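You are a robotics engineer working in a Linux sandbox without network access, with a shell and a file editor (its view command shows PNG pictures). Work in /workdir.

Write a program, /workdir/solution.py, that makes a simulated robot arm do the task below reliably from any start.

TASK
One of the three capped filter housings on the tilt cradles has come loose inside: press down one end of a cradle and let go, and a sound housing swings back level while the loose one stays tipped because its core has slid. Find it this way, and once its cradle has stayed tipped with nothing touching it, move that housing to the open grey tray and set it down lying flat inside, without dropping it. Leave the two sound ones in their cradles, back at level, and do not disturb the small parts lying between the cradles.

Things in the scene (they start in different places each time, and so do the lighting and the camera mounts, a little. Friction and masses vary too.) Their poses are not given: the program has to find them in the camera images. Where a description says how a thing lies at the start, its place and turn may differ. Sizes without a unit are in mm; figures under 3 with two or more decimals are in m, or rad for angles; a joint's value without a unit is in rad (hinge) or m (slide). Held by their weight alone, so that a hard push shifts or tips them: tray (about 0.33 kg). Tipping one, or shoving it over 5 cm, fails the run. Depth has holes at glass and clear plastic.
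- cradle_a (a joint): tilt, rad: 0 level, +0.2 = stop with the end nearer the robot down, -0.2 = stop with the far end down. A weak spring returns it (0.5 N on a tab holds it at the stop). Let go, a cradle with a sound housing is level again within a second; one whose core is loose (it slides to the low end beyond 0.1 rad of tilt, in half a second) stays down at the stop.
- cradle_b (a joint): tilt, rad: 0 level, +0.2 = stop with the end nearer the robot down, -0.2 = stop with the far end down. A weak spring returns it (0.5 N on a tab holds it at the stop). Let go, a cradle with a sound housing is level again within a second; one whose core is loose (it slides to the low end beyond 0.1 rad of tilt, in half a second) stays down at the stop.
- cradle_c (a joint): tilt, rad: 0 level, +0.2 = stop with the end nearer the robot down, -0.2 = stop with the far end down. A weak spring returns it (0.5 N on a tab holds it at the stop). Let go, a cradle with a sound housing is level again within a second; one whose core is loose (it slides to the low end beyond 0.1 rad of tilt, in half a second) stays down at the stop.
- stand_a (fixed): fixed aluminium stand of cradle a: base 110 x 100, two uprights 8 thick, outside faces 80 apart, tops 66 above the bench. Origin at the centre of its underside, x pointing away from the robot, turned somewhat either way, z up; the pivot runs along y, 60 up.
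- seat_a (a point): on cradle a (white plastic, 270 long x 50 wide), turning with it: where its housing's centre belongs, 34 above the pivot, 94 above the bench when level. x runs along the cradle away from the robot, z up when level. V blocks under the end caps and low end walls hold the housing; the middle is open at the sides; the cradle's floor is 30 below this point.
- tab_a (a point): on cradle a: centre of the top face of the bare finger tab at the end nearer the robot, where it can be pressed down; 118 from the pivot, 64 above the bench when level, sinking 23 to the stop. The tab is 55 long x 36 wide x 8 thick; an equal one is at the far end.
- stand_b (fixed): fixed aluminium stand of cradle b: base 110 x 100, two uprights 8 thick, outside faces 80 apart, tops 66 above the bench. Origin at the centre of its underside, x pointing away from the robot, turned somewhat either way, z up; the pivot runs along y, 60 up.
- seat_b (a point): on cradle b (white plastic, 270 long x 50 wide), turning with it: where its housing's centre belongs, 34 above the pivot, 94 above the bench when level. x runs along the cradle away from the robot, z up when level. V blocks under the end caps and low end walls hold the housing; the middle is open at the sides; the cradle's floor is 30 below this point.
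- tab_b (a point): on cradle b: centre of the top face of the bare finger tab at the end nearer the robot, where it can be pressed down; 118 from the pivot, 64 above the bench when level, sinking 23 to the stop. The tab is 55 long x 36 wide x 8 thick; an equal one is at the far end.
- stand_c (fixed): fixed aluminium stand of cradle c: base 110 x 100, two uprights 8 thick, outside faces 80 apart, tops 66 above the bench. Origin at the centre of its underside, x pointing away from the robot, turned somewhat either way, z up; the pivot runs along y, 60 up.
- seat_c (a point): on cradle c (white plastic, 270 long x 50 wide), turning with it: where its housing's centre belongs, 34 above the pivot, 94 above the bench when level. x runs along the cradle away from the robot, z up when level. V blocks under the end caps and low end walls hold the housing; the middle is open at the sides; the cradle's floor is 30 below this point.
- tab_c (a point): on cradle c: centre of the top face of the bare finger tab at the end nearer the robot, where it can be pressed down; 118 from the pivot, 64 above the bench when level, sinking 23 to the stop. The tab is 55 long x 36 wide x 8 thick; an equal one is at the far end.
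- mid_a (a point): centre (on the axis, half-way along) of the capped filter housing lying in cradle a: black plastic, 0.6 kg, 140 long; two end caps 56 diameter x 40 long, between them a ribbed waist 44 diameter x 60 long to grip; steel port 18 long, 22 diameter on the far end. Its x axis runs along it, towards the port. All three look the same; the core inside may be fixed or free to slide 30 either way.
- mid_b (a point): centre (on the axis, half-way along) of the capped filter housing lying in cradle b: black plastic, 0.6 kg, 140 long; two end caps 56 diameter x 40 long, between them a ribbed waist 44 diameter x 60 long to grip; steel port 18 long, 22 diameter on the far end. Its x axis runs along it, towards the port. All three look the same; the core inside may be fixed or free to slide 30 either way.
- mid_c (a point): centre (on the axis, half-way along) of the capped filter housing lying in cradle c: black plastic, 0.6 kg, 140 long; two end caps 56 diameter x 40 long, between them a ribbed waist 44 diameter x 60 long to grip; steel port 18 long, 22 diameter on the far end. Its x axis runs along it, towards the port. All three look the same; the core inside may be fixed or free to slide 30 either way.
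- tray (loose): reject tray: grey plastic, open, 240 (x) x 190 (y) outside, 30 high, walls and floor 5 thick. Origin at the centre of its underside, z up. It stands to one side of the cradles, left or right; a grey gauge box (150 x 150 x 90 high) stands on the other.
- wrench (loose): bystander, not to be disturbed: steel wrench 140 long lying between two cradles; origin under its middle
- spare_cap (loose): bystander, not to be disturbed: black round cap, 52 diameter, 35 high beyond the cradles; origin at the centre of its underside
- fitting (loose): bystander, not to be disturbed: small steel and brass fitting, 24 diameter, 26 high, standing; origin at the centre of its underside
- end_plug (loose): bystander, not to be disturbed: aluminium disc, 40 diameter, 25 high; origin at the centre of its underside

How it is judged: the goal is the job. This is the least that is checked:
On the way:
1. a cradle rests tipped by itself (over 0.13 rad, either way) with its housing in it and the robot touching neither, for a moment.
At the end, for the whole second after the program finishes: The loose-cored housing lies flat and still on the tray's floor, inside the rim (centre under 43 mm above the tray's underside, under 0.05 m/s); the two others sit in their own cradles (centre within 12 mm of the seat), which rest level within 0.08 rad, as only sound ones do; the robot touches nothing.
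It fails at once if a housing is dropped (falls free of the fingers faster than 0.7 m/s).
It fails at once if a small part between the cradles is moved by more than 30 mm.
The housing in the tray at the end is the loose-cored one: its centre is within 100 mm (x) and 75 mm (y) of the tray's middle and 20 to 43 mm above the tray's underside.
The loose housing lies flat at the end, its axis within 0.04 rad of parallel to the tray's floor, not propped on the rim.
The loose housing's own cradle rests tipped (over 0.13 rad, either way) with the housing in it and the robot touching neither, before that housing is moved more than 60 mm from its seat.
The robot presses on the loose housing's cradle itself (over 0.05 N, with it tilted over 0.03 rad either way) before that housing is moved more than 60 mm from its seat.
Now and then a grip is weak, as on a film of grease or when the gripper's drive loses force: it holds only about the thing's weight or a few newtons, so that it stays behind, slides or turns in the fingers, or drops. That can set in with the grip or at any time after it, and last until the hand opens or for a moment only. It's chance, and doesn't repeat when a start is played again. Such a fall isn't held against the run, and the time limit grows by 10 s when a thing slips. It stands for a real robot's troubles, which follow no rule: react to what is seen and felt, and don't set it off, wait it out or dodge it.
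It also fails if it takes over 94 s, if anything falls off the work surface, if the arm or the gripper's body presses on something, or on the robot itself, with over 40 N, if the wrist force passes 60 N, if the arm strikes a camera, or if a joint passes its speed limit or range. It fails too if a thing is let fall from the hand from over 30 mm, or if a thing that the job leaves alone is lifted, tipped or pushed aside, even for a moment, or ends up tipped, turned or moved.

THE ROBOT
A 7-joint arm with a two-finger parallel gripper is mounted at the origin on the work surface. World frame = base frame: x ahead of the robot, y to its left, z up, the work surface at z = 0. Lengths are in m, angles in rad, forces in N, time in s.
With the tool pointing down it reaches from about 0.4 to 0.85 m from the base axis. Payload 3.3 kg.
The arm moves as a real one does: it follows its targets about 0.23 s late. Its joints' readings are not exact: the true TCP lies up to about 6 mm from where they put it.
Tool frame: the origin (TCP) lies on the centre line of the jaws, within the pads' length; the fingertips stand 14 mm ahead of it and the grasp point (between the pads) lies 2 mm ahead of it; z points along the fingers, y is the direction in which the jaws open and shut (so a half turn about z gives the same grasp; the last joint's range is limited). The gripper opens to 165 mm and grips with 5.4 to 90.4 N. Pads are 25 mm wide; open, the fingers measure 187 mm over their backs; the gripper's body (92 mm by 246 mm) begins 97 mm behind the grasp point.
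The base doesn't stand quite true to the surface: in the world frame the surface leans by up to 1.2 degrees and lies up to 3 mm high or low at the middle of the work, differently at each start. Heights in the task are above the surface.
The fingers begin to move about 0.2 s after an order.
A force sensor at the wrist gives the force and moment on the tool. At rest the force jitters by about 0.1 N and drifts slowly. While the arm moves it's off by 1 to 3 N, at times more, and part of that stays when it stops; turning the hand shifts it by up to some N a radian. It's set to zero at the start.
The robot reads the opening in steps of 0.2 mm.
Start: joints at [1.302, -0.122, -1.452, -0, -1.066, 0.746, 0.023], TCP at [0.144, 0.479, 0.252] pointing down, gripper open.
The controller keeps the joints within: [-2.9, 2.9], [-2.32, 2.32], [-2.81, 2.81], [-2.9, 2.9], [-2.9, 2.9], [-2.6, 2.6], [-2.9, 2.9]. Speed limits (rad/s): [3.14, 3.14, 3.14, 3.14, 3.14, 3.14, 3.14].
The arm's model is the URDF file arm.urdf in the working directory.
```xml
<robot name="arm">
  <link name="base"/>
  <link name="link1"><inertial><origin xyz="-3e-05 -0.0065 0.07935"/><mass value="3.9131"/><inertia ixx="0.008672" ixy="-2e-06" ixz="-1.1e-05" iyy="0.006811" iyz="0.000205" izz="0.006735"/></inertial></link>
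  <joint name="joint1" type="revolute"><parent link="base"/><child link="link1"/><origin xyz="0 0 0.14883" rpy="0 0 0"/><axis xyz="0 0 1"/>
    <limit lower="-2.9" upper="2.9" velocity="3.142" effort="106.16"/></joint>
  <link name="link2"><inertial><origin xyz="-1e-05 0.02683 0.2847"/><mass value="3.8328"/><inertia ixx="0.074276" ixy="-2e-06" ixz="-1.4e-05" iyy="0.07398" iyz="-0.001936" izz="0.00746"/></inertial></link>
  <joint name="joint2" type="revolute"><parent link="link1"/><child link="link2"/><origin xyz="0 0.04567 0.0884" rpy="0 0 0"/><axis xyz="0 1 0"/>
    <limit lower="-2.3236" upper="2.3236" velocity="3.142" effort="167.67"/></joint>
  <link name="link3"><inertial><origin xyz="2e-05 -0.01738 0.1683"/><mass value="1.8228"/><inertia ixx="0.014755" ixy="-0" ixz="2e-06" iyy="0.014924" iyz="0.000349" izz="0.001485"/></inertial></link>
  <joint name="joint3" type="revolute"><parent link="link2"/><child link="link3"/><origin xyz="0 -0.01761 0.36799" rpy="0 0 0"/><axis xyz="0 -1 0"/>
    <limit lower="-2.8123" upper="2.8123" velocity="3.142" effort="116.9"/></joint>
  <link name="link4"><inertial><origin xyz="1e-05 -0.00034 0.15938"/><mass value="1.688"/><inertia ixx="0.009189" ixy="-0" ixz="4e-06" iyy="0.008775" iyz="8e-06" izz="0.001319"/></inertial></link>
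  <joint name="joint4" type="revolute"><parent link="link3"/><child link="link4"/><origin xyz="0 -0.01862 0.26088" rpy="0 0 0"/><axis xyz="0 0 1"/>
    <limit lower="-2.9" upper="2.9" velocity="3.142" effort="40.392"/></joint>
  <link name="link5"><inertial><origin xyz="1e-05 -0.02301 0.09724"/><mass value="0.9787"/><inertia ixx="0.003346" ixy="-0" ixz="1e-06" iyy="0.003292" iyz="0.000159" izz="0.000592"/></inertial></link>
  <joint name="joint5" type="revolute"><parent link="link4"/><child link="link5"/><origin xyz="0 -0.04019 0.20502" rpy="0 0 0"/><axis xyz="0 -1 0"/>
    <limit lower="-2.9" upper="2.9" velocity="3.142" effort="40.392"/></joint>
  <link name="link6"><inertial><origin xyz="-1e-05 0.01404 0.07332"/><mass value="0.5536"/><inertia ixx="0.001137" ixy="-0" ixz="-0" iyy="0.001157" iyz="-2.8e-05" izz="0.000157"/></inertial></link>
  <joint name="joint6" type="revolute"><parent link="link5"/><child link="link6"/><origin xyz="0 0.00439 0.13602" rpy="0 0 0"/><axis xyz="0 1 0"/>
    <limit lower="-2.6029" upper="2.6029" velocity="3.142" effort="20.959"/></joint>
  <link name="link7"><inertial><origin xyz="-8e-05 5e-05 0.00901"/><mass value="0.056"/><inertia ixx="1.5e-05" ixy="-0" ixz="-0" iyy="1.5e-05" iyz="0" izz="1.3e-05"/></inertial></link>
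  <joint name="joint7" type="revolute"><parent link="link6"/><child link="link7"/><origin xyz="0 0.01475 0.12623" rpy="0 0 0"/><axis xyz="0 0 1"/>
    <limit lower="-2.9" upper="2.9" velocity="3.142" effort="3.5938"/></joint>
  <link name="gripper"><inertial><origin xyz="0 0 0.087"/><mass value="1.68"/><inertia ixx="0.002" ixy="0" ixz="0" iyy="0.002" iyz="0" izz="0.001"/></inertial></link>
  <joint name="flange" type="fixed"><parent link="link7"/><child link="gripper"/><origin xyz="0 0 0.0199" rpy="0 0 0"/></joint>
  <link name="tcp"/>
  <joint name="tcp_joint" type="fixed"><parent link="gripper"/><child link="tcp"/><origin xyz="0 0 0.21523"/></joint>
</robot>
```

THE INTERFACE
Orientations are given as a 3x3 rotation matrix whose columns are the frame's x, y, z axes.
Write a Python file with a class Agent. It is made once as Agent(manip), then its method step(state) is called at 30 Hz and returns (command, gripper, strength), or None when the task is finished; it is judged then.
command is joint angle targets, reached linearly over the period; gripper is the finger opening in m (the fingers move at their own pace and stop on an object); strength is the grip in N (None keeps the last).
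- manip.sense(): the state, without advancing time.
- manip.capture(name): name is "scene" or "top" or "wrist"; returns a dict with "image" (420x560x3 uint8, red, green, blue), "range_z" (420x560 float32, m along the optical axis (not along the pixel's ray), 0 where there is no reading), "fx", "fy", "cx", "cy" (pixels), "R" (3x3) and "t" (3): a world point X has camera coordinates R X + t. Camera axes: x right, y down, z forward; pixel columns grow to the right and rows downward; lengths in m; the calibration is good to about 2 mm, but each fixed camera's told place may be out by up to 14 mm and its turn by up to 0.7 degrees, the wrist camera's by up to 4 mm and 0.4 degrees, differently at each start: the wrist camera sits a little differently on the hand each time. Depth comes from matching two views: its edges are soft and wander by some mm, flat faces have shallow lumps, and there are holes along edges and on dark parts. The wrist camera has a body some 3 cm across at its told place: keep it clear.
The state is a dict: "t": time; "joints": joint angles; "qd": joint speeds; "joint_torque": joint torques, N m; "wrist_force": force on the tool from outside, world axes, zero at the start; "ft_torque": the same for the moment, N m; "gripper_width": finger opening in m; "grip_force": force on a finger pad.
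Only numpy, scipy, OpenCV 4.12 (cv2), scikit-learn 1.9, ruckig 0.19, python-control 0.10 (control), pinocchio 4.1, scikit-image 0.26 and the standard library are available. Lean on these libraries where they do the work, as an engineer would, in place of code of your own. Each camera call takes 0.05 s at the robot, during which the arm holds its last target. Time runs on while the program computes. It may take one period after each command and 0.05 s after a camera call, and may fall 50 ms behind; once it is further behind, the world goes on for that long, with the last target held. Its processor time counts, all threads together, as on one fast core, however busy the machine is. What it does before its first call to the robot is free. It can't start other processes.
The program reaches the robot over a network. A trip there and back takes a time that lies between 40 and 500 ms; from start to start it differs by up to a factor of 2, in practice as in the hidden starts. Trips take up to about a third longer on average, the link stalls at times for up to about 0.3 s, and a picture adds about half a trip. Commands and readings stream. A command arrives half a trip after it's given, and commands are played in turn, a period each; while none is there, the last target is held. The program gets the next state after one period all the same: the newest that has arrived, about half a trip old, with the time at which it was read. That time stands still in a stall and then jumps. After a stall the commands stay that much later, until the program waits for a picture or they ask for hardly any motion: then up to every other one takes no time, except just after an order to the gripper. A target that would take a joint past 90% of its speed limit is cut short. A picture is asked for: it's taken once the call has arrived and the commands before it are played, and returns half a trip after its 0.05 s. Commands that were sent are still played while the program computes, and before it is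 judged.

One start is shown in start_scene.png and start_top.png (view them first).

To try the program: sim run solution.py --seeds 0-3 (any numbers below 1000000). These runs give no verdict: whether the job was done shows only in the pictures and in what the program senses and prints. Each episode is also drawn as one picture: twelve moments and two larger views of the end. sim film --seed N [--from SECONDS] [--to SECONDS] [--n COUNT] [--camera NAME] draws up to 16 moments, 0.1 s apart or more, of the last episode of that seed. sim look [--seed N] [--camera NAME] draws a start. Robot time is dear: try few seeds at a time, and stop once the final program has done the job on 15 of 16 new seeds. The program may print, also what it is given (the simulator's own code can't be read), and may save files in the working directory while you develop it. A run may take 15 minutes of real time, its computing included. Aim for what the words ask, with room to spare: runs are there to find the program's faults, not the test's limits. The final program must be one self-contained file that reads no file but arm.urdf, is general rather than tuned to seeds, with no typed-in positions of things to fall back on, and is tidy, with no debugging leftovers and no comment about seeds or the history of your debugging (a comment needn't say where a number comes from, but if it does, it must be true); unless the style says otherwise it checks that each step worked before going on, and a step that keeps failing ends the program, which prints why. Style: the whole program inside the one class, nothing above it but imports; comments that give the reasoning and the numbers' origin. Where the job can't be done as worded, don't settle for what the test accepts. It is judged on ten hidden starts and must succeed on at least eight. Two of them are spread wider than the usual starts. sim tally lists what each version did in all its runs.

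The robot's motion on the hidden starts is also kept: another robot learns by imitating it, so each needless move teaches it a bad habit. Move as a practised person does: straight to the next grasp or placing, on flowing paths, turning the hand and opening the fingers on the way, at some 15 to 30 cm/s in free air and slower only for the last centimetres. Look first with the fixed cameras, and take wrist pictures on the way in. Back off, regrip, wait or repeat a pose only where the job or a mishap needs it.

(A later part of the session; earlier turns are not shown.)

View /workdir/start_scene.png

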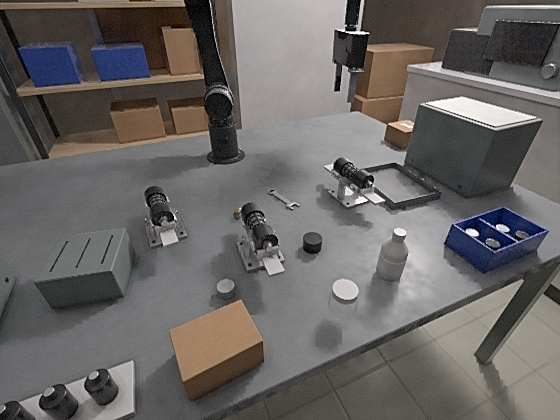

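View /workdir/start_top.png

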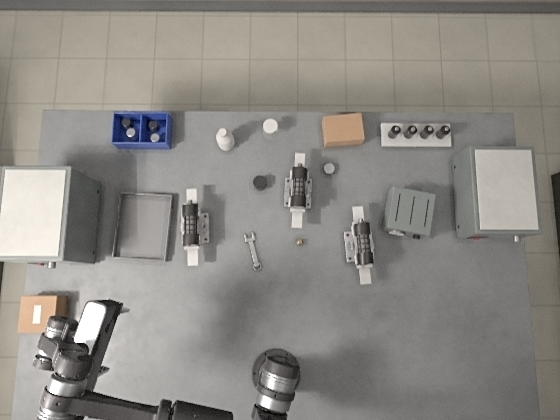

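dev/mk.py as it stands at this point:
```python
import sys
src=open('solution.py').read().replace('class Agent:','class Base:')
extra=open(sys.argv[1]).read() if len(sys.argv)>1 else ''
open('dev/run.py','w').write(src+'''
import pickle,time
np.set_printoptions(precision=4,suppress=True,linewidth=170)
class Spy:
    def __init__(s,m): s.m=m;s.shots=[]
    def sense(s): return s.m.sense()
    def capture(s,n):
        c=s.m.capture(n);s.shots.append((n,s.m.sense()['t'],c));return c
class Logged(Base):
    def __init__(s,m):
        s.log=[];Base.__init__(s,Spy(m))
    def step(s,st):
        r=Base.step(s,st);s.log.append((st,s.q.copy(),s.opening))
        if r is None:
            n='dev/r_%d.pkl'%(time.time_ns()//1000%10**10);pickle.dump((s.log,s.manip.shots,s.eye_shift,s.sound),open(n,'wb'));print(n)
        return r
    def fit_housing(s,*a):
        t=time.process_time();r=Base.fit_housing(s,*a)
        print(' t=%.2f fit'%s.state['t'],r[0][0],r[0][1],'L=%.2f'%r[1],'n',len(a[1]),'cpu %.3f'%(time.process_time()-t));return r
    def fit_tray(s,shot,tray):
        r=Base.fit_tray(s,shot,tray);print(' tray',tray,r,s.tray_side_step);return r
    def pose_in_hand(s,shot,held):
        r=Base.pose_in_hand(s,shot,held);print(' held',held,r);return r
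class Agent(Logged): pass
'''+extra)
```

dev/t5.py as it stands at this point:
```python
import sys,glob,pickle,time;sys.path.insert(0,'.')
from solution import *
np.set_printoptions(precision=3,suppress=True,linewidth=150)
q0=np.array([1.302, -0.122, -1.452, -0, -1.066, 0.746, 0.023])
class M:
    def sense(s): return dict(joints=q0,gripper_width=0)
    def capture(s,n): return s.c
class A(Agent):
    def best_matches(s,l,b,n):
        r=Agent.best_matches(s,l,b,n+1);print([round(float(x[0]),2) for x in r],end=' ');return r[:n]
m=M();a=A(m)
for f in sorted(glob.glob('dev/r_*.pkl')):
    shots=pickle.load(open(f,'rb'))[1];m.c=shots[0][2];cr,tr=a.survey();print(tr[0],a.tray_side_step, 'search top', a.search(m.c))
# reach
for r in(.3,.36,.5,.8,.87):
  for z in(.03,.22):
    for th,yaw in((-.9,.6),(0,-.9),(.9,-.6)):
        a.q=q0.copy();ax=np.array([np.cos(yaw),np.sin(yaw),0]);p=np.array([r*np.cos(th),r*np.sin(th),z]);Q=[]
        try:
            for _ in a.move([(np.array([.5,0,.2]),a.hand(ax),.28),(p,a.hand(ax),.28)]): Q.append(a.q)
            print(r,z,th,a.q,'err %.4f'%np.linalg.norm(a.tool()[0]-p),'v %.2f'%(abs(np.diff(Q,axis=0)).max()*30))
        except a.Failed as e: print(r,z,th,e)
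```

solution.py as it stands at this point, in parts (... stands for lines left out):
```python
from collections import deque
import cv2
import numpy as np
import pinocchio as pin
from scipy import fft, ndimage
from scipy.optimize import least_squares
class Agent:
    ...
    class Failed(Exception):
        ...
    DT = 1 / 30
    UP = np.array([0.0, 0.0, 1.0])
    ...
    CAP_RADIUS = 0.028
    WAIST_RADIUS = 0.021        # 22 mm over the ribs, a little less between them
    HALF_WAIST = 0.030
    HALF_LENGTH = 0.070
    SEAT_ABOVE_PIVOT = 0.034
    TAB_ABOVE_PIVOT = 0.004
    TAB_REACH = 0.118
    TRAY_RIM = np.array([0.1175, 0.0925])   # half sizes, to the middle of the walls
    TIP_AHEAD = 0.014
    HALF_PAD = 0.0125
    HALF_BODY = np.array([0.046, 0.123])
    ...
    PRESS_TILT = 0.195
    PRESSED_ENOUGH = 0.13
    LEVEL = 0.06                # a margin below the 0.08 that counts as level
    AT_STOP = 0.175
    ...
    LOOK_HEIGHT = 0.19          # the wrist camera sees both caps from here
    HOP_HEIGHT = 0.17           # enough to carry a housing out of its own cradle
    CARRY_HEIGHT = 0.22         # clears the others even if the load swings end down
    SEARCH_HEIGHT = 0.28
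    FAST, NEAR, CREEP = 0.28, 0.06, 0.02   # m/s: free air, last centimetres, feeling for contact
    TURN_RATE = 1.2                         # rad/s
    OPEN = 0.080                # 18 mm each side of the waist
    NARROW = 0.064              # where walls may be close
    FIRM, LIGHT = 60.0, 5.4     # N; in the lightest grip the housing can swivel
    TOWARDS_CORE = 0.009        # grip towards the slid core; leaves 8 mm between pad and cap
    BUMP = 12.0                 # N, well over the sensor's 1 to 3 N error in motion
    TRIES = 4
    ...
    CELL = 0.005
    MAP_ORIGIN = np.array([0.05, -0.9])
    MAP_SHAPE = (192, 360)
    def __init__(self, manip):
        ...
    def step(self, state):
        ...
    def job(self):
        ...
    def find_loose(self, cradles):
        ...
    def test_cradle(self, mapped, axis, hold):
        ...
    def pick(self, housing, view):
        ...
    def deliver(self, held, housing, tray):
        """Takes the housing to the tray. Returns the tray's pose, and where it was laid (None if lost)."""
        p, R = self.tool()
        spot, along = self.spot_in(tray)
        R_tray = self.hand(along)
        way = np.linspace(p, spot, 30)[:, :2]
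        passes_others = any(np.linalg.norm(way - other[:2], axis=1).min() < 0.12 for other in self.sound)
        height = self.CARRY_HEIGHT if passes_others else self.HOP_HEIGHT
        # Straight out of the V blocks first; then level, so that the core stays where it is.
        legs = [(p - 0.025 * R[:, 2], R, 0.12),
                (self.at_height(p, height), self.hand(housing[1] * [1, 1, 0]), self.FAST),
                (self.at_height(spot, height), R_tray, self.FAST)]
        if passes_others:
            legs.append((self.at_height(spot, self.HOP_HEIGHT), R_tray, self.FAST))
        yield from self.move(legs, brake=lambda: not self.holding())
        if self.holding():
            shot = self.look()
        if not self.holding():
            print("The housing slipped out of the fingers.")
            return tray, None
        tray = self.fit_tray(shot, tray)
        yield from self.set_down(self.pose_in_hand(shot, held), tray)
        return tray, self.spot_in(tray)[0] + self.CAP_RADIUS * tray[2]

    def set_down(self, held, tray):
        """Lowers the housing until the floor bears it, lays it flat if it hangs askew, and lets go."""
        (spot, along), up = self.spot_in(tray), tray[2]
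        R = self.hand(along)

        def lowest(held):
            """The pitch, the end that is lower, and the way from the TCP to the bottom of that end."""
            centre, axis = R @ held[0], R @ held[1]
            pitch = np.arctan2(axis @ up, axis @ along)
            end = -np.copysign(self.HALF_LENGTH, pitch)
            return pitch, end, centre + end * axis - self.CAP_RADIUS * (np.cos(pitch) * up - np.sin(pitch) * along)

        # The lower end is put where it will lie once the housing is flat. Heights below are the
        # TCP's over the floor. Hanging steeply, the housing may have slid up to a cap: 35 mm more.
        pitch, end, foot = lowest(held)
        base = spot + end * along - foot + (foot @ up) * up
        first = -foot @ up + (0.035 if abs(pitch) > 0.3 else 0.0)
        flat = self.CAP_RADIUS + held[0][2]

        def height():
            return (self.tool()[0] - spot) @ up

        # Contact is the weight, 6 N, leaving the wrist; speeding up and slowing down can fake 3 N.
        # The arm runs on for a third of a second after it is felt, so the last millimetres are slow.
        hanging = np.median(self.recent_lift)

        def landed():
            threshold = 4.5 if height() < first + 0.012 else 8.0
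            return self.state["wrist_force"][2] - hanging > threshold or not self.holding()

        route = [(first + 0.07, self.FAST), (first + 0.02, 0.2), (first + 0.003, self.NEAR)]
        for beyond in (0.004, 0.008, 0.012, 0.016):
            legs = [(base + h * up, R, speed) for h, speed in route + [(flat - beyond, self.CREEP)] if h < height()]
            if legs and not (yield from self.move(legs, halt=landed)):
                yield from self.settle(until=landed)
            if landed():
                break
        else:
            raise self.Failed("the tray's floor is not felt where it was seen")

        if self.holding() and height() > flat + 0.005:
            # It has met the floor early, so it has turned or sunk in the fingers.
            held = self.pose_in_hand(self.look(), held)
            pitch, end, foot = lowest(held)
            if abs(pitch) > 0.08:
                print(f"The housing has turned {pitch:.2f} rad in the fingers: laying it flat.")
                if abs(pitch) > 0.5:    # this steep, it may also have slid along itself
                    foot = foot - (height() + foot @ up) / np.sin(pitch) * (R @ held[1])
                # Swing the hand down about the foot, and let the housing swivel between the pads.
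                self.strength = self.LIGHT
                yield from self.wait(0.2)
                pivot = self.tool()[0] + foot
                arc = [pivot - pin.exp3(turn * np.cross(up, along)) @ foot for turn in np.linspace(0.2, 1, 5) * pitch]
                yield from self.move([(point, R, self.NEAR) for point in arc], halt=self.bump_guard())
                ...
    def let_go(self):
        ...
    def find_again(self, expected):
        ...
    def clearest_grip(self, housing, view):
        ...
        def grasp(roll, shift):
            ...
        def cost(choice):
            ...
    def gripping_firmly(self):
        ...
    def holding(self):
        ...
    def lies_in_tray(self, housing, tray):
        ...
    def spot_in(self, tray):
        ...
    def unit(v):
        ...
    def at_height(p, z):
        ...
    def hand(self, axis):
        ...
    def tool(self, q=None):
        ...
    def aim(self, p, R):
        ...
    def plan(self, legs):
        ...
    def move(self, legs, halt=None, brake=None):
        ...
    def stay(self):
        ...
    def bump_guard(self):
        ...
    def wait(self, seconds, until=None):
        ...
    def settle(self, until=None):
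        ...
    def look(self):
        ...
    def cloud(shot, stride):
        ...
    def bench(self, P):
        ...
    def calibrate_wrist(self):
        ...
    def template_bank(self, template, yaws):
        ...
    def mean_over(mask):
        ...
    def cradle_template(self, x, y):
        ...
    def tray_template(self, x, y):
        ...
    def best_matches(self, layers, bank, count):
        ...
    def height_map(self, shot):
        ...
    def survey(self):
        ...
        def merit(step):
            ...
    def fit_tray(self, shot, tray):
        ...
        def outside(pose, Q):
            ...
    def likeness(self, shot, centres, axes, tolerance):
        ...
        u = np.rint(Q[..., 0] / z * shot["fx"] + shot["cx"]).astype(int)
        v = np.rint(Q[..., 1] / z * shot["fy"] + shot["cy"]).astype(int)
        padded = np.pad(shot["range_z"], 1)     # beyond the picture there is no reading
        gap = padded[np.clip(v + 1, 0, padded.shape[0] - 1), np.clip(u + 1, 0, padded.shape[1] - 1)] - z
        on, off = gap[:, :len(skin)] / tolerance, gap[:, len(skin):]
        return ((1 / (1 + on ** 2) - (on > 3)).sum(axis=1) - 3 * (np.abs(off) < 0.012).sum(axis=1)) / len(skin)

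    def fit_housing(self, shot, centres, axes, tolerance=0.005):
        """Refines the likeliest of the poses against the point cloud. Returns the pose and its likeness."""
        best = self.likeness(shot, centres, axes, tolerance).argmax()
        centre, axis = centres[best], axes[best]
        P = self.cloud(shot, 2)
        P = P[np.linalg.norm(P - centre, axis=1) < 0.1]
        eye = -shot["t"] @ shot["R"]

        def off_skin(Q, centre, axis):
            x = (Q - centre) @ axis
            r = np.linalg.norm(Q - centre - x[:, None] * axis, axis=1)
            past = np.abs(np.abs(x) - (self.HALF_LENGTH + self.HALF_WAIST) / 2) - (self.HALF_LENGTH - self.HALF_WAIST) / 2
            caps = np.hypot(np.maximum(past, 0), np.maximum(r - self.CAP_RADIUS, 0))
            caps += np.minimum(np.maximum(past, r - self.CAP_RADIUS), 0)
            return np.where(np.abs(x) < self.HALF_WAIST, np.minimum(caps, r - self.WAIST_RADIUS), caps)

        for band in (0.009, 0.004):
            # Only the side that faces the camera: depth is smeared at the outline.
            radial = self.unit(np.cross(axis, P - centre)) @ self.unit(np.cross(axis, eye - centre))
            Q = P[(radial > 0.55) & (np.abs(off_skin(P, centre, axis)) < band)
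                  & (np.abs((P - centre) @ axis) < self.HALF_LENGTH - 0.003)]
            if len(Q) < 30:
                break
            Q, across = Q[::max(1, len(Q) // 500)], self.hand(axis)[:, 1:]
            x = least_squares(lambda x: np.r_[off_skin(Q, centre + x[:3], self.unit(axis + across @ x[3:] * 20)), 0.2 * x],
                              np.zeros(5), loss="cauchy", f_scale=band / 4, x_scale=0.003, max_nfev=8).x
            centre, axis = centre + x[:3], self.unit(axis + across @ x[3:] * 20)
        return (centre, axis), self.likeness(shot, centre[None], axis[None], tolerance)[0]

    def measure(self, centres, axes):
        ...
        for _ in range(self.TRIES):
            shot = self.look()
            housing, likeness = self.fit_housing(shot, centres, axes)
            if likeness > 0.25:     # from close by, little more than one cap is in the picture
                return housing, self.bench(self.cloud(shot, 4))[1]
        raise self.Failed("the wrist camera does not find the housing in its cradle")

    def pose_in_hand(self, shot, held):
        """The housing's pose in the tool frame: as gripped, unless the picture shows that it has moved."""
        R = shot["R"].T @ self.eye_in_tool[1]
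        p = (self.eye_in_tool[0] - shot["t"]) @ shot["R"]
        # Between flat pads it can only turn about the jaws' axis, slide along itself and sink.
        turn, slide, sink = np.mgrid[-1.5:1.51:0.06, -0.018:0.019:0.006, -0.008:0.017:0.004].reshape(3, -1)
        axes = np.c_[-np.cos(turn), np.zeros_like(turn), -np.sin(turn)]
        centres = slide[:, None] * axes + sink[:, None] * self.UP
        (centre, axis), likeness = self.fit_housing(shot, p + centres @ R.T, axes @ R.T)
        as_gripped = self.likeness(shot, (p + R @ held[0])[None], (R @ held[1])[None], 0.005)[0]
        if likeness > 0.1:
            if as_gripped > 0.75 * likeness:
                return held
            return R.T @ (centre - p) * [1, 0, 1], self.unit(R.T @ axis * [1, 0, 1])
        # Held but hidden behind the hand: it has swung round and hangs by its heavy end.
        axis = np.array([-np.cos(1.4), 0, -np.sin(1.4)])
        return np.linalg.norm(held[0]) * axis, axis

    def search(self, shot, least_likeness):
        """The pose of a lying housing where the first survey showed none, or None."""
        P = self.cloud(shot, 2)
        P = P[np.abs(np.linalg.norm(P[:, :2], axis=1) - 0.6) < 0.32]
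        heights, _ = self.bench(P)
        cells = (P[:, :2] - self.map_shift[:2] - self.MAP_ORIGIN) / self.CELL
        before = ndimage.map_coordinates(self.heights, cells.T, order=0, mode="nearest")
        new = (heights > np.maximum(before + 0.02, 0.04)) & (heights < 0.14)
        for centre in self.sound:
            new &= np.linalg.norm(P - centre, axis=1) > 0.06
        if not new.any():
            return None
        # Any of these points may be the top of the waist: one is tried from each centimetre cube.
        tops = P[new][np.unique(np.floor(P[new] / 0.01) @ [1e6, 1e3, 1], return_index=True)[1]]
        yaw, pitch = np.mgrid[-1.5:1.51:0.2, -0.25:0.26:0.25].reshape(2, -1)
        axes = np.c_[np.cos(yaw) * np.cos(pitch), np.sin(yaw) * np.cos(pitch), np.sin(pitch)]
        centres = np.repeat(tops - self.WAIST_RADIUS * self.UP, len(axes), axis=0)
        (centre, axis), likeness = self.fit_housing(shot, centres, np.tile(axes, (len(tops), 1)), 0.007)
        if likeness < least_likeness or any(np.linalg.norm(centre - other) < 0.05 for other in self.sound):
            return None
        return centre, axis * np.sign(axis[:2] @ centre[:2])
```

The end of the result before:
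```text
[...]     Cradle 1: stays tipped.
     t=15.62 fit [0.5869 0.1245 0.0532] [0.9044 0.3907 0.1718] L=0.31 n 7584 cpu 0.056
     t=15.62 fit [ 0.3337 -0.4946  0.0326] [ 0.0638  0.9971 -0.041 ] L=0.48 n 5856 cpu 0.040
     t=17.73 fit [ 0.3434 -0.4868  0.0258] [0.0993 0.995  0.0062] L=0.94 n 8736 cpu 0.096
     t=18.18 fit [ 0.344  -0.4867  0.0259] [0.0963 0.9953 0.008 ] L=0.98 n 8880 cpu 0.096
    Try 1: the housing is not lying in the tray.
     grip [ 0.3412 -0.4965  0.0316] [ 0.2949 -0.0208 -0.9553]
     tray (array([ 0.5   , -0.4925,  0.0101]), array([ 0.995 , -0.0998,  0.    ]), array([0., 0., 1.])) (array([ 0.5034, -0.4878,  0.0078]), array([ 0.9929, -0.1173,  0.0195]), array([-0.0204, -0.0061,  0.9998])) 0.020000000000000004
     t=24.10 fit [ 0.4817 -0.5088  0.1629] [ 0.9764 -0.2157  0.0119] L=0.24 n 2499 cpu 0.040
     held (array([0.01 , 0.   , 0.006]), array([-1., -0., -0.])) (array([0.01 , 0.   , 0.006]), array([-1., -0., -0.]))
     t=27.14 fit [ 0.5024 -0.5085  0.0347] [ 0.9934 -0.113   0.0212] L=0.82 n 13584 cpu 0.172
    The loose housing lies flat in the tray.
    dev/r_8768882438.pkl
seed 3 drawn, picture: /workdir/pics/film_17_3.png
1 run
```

```bash
cd /workdir; python dev/pl.py dev/r_8700907198.pkl; sim film --seed 8 --from 11 --to 22 --n 16 --camera scene
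```

View /workdir/dev/a.png

View /workdir/dev/b.png

View /workdir/pics/film_16_8.png

```text
picture: /workdir/pics/part_0_8.png
```

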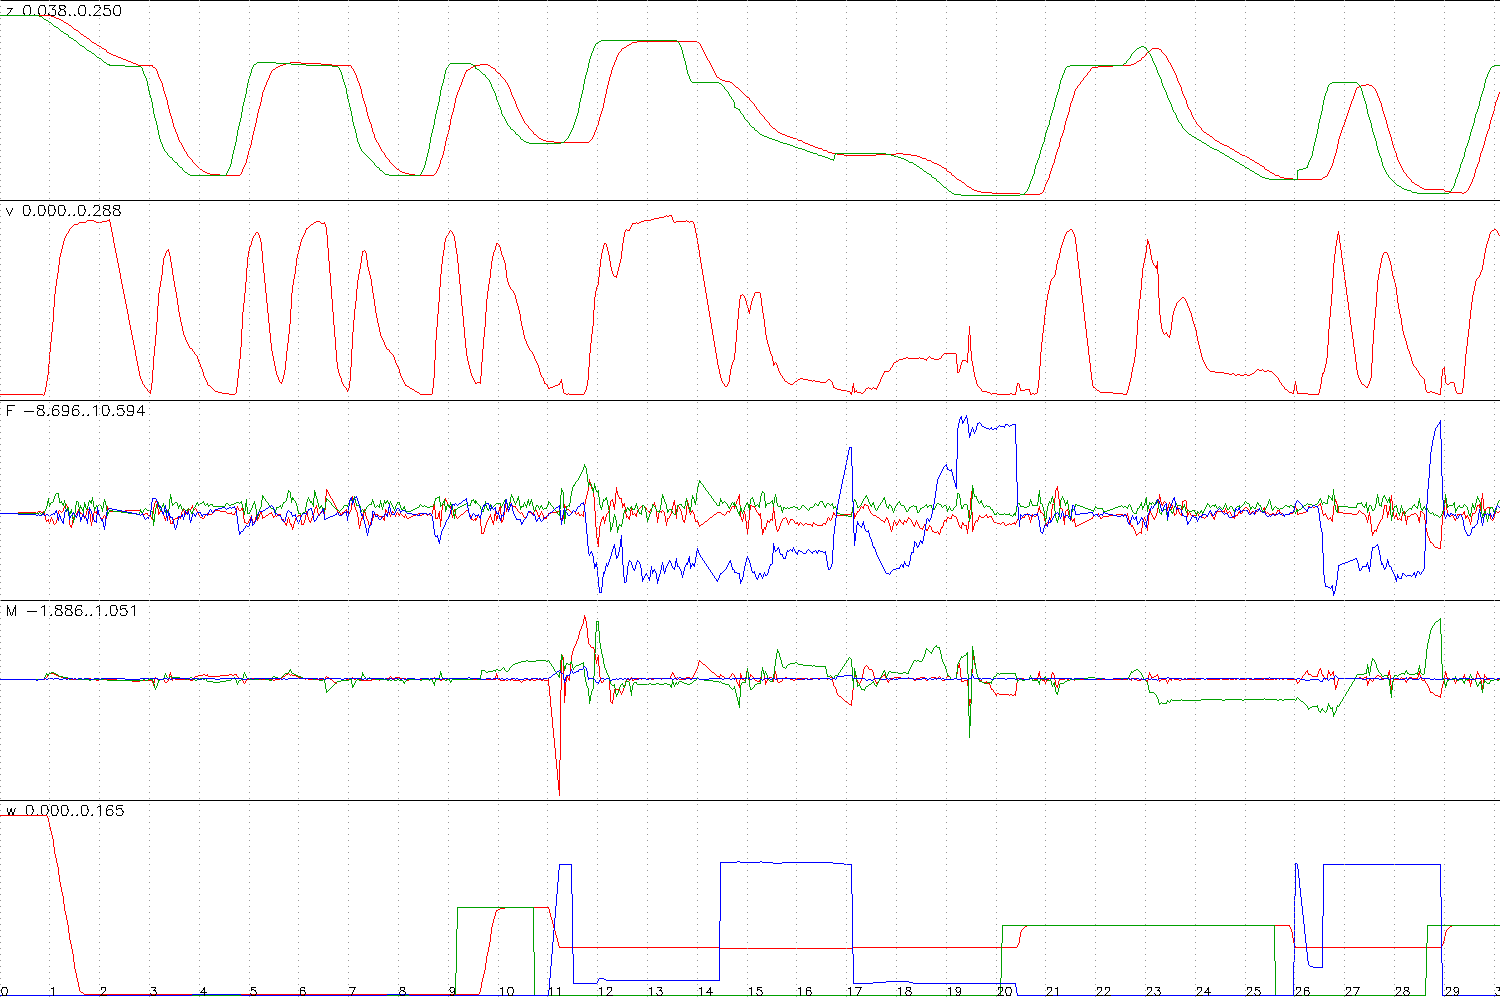

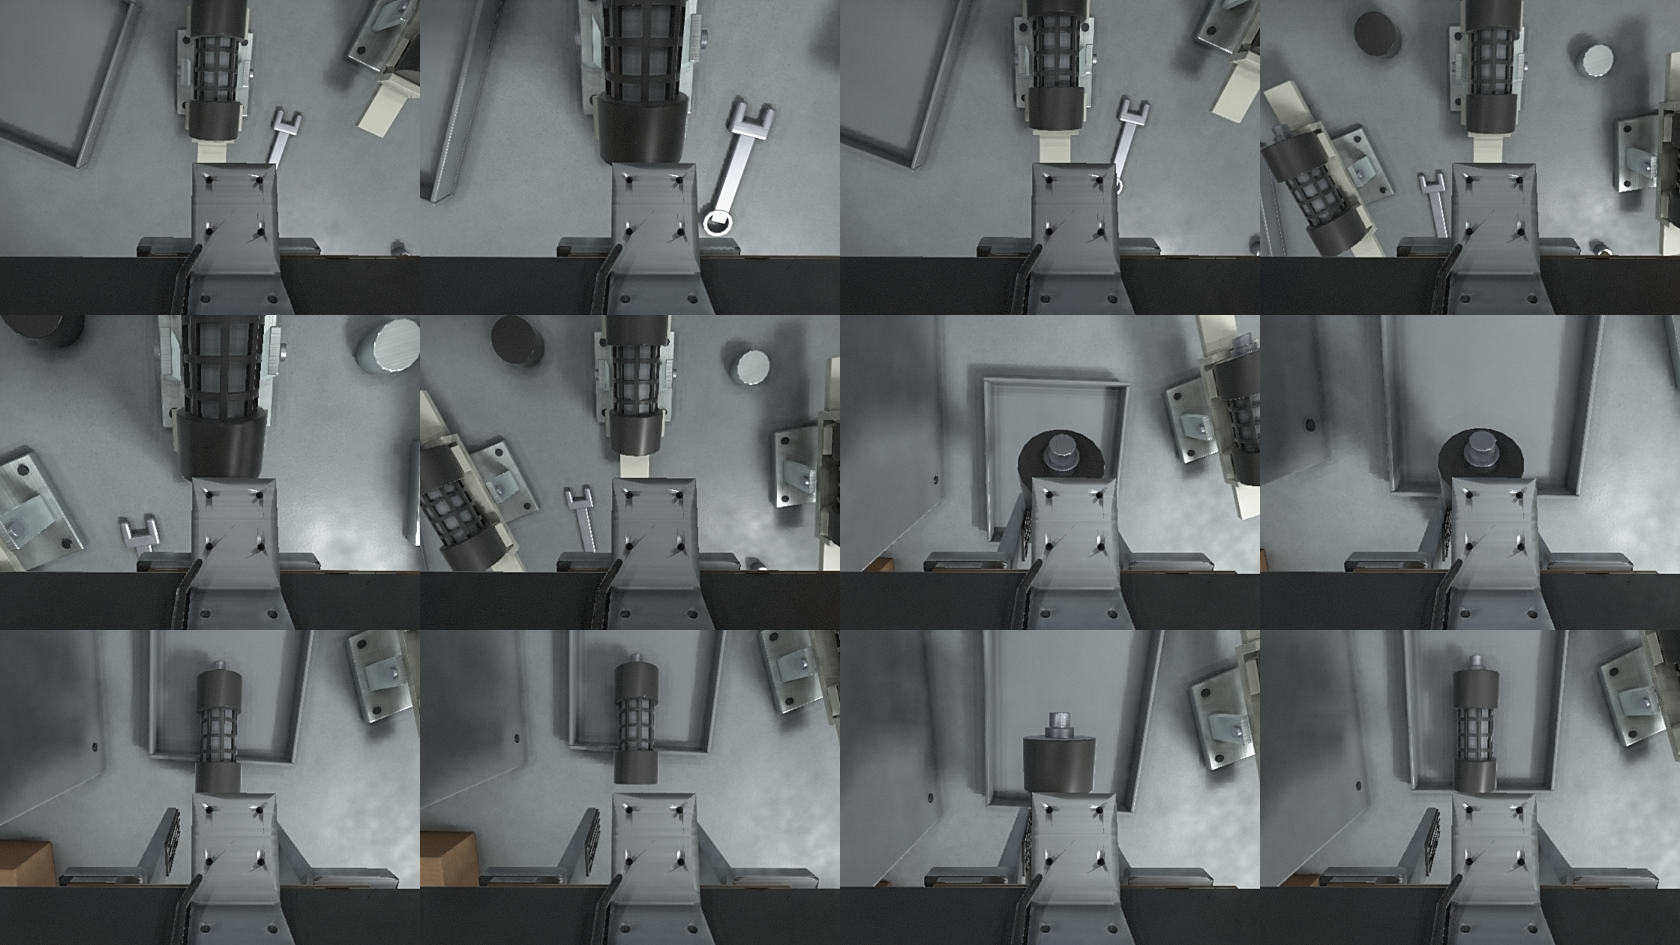

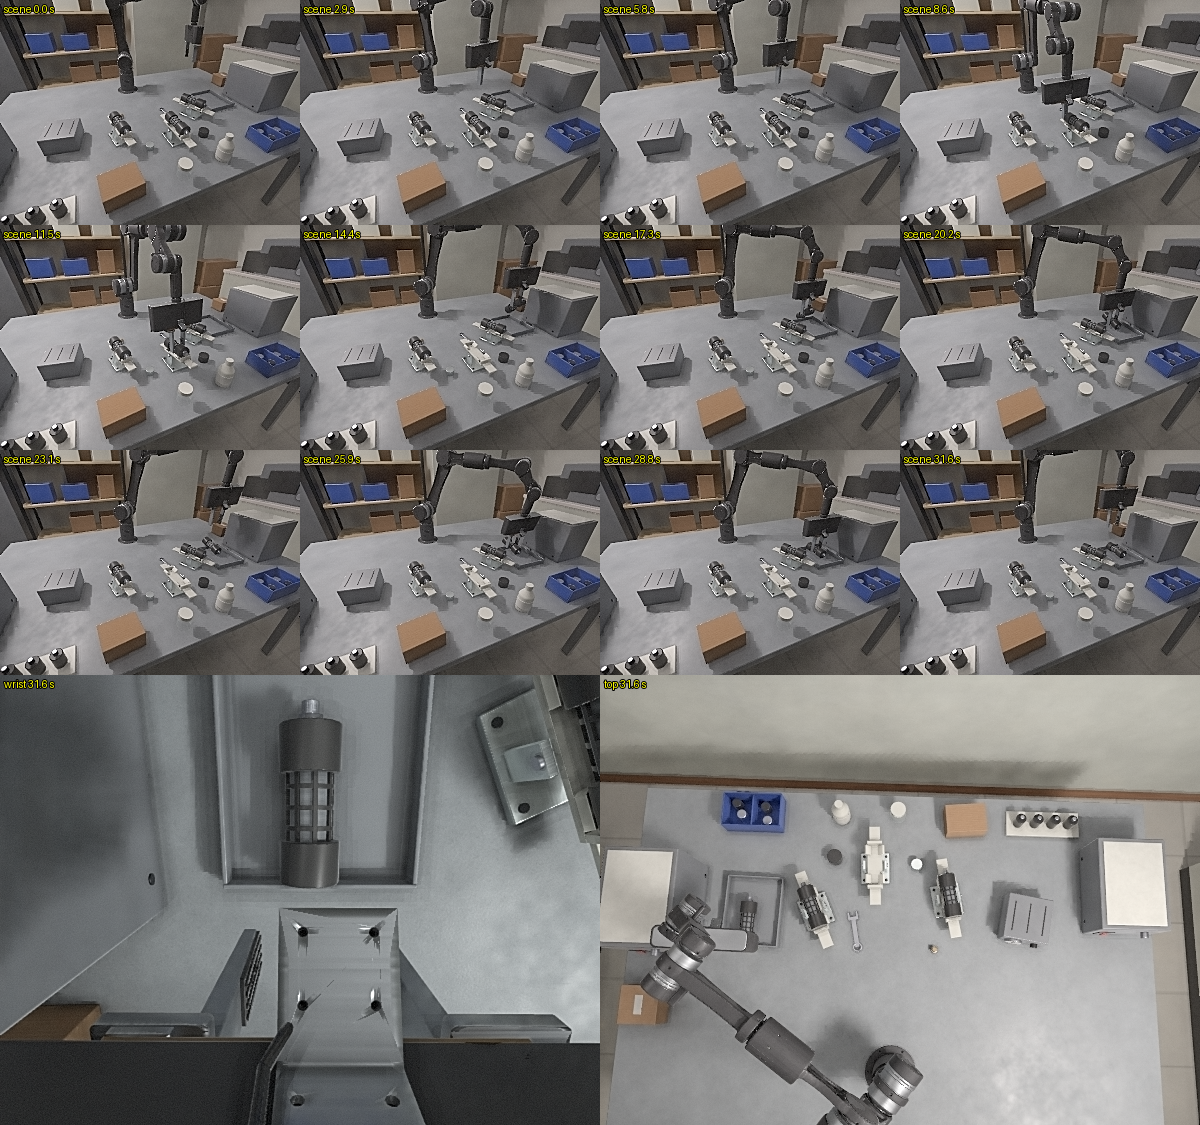

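```bash
cd /workdir; python - <<'E'
s=open('solution.py').read()
def rep(a,b):
    global s
    assert s.count(a)==1,a
    s=s.replace(a,b)
def span(a,b,new):
    global s
    i=s.index(a);j=s.index(b,i) if b else len(s);s=s[:i]+new+s[j:]
span("        def off_skin(","        for band in (0.009","")
s=s.replace("off_skin(","self.off_skin(")
rep("    def fit_housing(",'''    def off_skin(self, P, centre, axis):
        """Signed distance of points from a housing's surface. The port is allowed at either end."""
        x = np.abs(((P - centre) * axis).sum(axis=-1))
        r = np.sqrt(np.maximum(((P - centre) ** 2).sum(axis=-1) - x ** 2, 0))

        def drum(start, stop, radius):
            past, out = np.maximum(start - x, x - stop), r - radius
            return np.hypot(np.maximum(past, 0), np.maximum(out, 0)) + np.minimum(np.maximum(past, out), 0)

        return np.minimum.reduce([drum(-1, self.HALF_LENGTH, self.WAIST_RADIUS), drum(-1, 0.088, 0.011),
                                  drum(self.HALF_WAIST, self.HALF_LENGTH, self.CAP_RADIUS)])

    def fit_housing(''')
span("    def pose_in_hand(","    def search(",'''    def pose_in_hand(self, shot, held, tray):
        """The housing's pose in the tool frame: as it was, unless the picture shows that it has moved."""
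        P = self.cloud(shot, 3)
        P = P[(P - tray[0]) @ tray[2] > 0.03]
        P = (P @ shot["R"].T + shot["t"] - self.eye_in_tool[0]) @ self.eye_in_tool[1]
        # Between the pads and ahead of the gripper's body there is nothing but the housing.
        P = P[(np.abs(P[:, 1]) < 0.018) & (np.linalg.norm(P, axis=1) < 0.105) & (P[:, 2] > -0.09)]
        if len(P) < 20:
            # Held, but hidden by the hand: it has swung round and hangs by its heavy end.
            axis = np.array([-np.cos(1.4), 0, -np.sin(1.4)])
            return np.linalg.norm(held[0]) * axis, axis
        # Between flat pads it can only turn about the jaws' axis, slide along itself and sink.
        turn, slide, sink = np.mgrid[-1.5:1.51:0.06, -0.018:0.019:0.0045, -0.008:0.013:0.004].reshape(3, -1)
        axes = np.c_[-np.cos(turn), np.zeros_like(turn), -np.sin(turn)]
        centres = slide[:, None] * axes + sink[:, None] * np.cross(axes, [0, -1, 0])
        centres, axes = np.float32([held[0], *centres]), np.float32([held[1], *axes])
        misses = self.off_skin(np.float32(P[::len(P) // 100 + 1]), centres[:, None], axes[:, None])
        fits = (1 / (1 + (misses / 0.005) ** 2)).mean(axis=1)
        best = 0 if fits[0] > 0.7 * fits.max() else fits.argmax()
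        return centres[best], axes[best]

''')
rep("self.pose_in_hand(shot, held), tray)","self.pose_in_hand(shot, held, tray), tray)")
span("        def lowest(held)","        def height():",'''        def lowest(held):
            """The pitch, and the way from the TCP to the foot: the lowest point of the lower end."""
            centre, axis = R @ held[0], R @ held[1]
            pitch = np.arctan2(axis @ up, axis @ along)
            end = centre - np.copysign(self.HALF_LENGTH, pitch) * axis
            return pitch, end - self.CAP_RADIUS * (np.cos(pitch) * up - np.sin(pitch) * along)

        def foothold(pitch):
            """Where the foot belongs. A steep end face overhangs it by up to 56 mm, so it keeps off the wall."""
            return spot - np.copysign(self.HALF_LENGTH - 0.03 * np.sin(pitch) ** 2, pitch) * along

        # Heights below are the TCP's over the floor. Hanging steeply, the housing may slide on
        # until a cap meets the fingers, so contact may come up to 35 mm sooner.
        pitch, foot = lowest(held)
        base = foothold(pitch) - foot + (foot @ up) * up
        first = -foot @ up + (0.035 if abs(pitch) > 0.3 else 0.0)
        flat = self.CAP_RADIUS + held[0][2]

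''')
rep("""self.pose_in_hand(self.look(), held)
            pitch, end, foot = lowest(held)""","""self.pose_in_hand(self.look(), held, tray)
            pitch, foot = lowest(held)""")
span("                pivot = self.tool()[0] + foot","                yield from self.move([(point",'''                start = self.tool()[0] + foot - foothold(pitch)
                arc = [start + foothold(left) - pin.exp3((pitch - left) * np.cross(up, along)) @ foot
                       for left in np.linspace(0.8, 0.01, 5) * pitch]
''')
open('solution.py','w').write(s)
m=open('dev/mk.py').read().replace("pose_in_hand(s,shot,held)","pose_in_hand(s,shot,held,tray)")
open('dev/mk.py','w').write(m)
E
cat > dev/t7.py <<'E'
import sys,glob,pickle,time;sys.path.insert(0,'.')
from solution import *
np.set_printoptions(precision=3,suppress=True,linewidth=150)
class M:
    def sense(s): return dict(joints=s.q,gripper_width=0)
    def capture(s,n): return s.c
m=M();m.q=np.zeros(7);a=Agent(m)
class Fx(Agent):
    def off_skin(s,P,c,ax):
        r=Agent.off_skin(s,P,c,ax);f=(1/(1+(r/.005)**2)).mean(1);i=f.argmax();print('   fit0 %.2f best %.2f'%(f[0],f[i]),len(P),c[i,0],ax[i,0],end=' ');return r
a.__class__=Fx
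for f in sorted(glob.glob('dev/r_*.pkl')):
    log,shots,eye,_=pickle.load(open(f,'rb'));m.q=log[0][0]['joints'];m.c=shots[1][2];a.calibrate_wrist();print(f,a.eye_shift)
    T=np.array([l[0]['t'] for l in log])
    for n,t,c in shots[2:]:
        st=log[abs(T-t).argmin()][0]
        if n=='wrist' and .04<st['gripper_width']<.046:
            m.c=c;t0=time.process_time();r=a.pose_in_hand(a.look(),(np.array([-.009,0,0]),np.array([-1.,0,0])),(np.array([0,0,.015]),0,a.UP));print(t,r,'%.3f'%(time.process_time()-t0))
E
python dev/t7.py
```

```text
dev/r_8124002210.pkl [-0.002  0.001  0.   ]
   fit0 0.94 best 0.94 92 [-0.009  0.     0.   ] [-1.  0.  0.] 9.2667 (array([-0.009,  0.   ,  0.   ], dtype=float32), array([-1.,  0.,  0.], dtype=float32)) 0.129
dev/r_8273719932.pkl [ 0.003 -0.002 -0.   ]
   fit0 0.94 best 0.94 97 [-0.009  0.     0.   ] [-1.  0.  0.] 11.225 (array([-0.009,  0.   ,  0.   ], dtype=float32), array([-1.,  0.,  0.], dtype=float32)) 0.128
dev/r_8280035916.pkl [-0.001  0.001  0.   ]
   fit0 0.95 best 0.95 95 [-0.009  0.     0.   ] [-1.  0.  0.] 13.5583 (array([-0.009,  0.   ,  0.   ], dtype=float32), array([-1.,  0.,  0.], dtype=float32)) 0.144
dev/r_8281947484.pkl [0.003 0.001 0.   ]
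   fit0 0.94 best 0.94 93 [-0.009  0.     0.   ] [-1.  0.  0.] 12.8333 (array([-0.009,  0.   ,  0.   ], dtype=float32), array([-1.,  0.,  0.], dtype=float32)) 0.144
dev/r_8289197583.pkl [-0.001 -0.005 -0.001]
   fit0 0.95 best 0.95 92 [-0.009  0.     0.   ] [-1.  0.  0.] 18.2833 (array([-0.009,  0.   ,  0.   ], dtype=float32), array([-1.,  0.,  0.], dtype=float32)) 0.141
dev/r_8327988852.pkl [0.003 0.005 0.001]
   fit0 0.93 best 0.93 91 [-0.009  0.     0.   ] [-1.  0.  0.] 18.575 (array([-0.009,  0.   ,  0.   ], dtype=float32), array([-1.,  0.,  0.], dtype=float32)) 0.204
dev/r_8330993233.pkl [-0.003 -0.005 -0.001]
   fit0 0.96 best 0.96 97 [-0.009  0.     0.   ] [-1.  0.  0.] 17.7833 (array([-0.009,  0.   ,  0.   ], dtype=float32), array([-1.,  0.,  0.], dtype=float32)) 0.129
dev/r_8700907198.pkl [0.003 0.005 0.001]
   fit0 0.24 best 0.89 98 [0.005 0.    0.009] [-0.79   0.    -0.613] 14.325 (array([0.005, 0.   , 0.009], dtype=float32), array([-0.79 ,  0.   , -0.613], dtype=float32)) 0.141
   fit0 0.22 best 0.90 84 [0.002 0.    0.012] [-0.79   0.    -0.613] 17.0333 (array([0.002, 0.   , 0.012], dtype=float32), array([-0.79 ,  0.   , -0.613], dtype=float32)) 0.113
   fit0 0.48 best 0.93 95 [0.    0.    0.004] [-0.998  0.     0.06 ] 27.2 (array([0.   , 0.   , 0.004], dtype=float32), array([-0.998,  0.   ,  0.06 ], dtype=float32)) 0.129
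dev/r_8768882438.pkl [-0.002 -0.005 -0.001]
   fit0 0.41 best 0.90 91 [0.009 0.    0.003] [-0.998  0.     0.06 ] 24.1 (array([0.009, 0.   , 0.003], dtype=float32), array([-0.998,  0.   ,  0.06 ], dtype=float32)) 0.128
```

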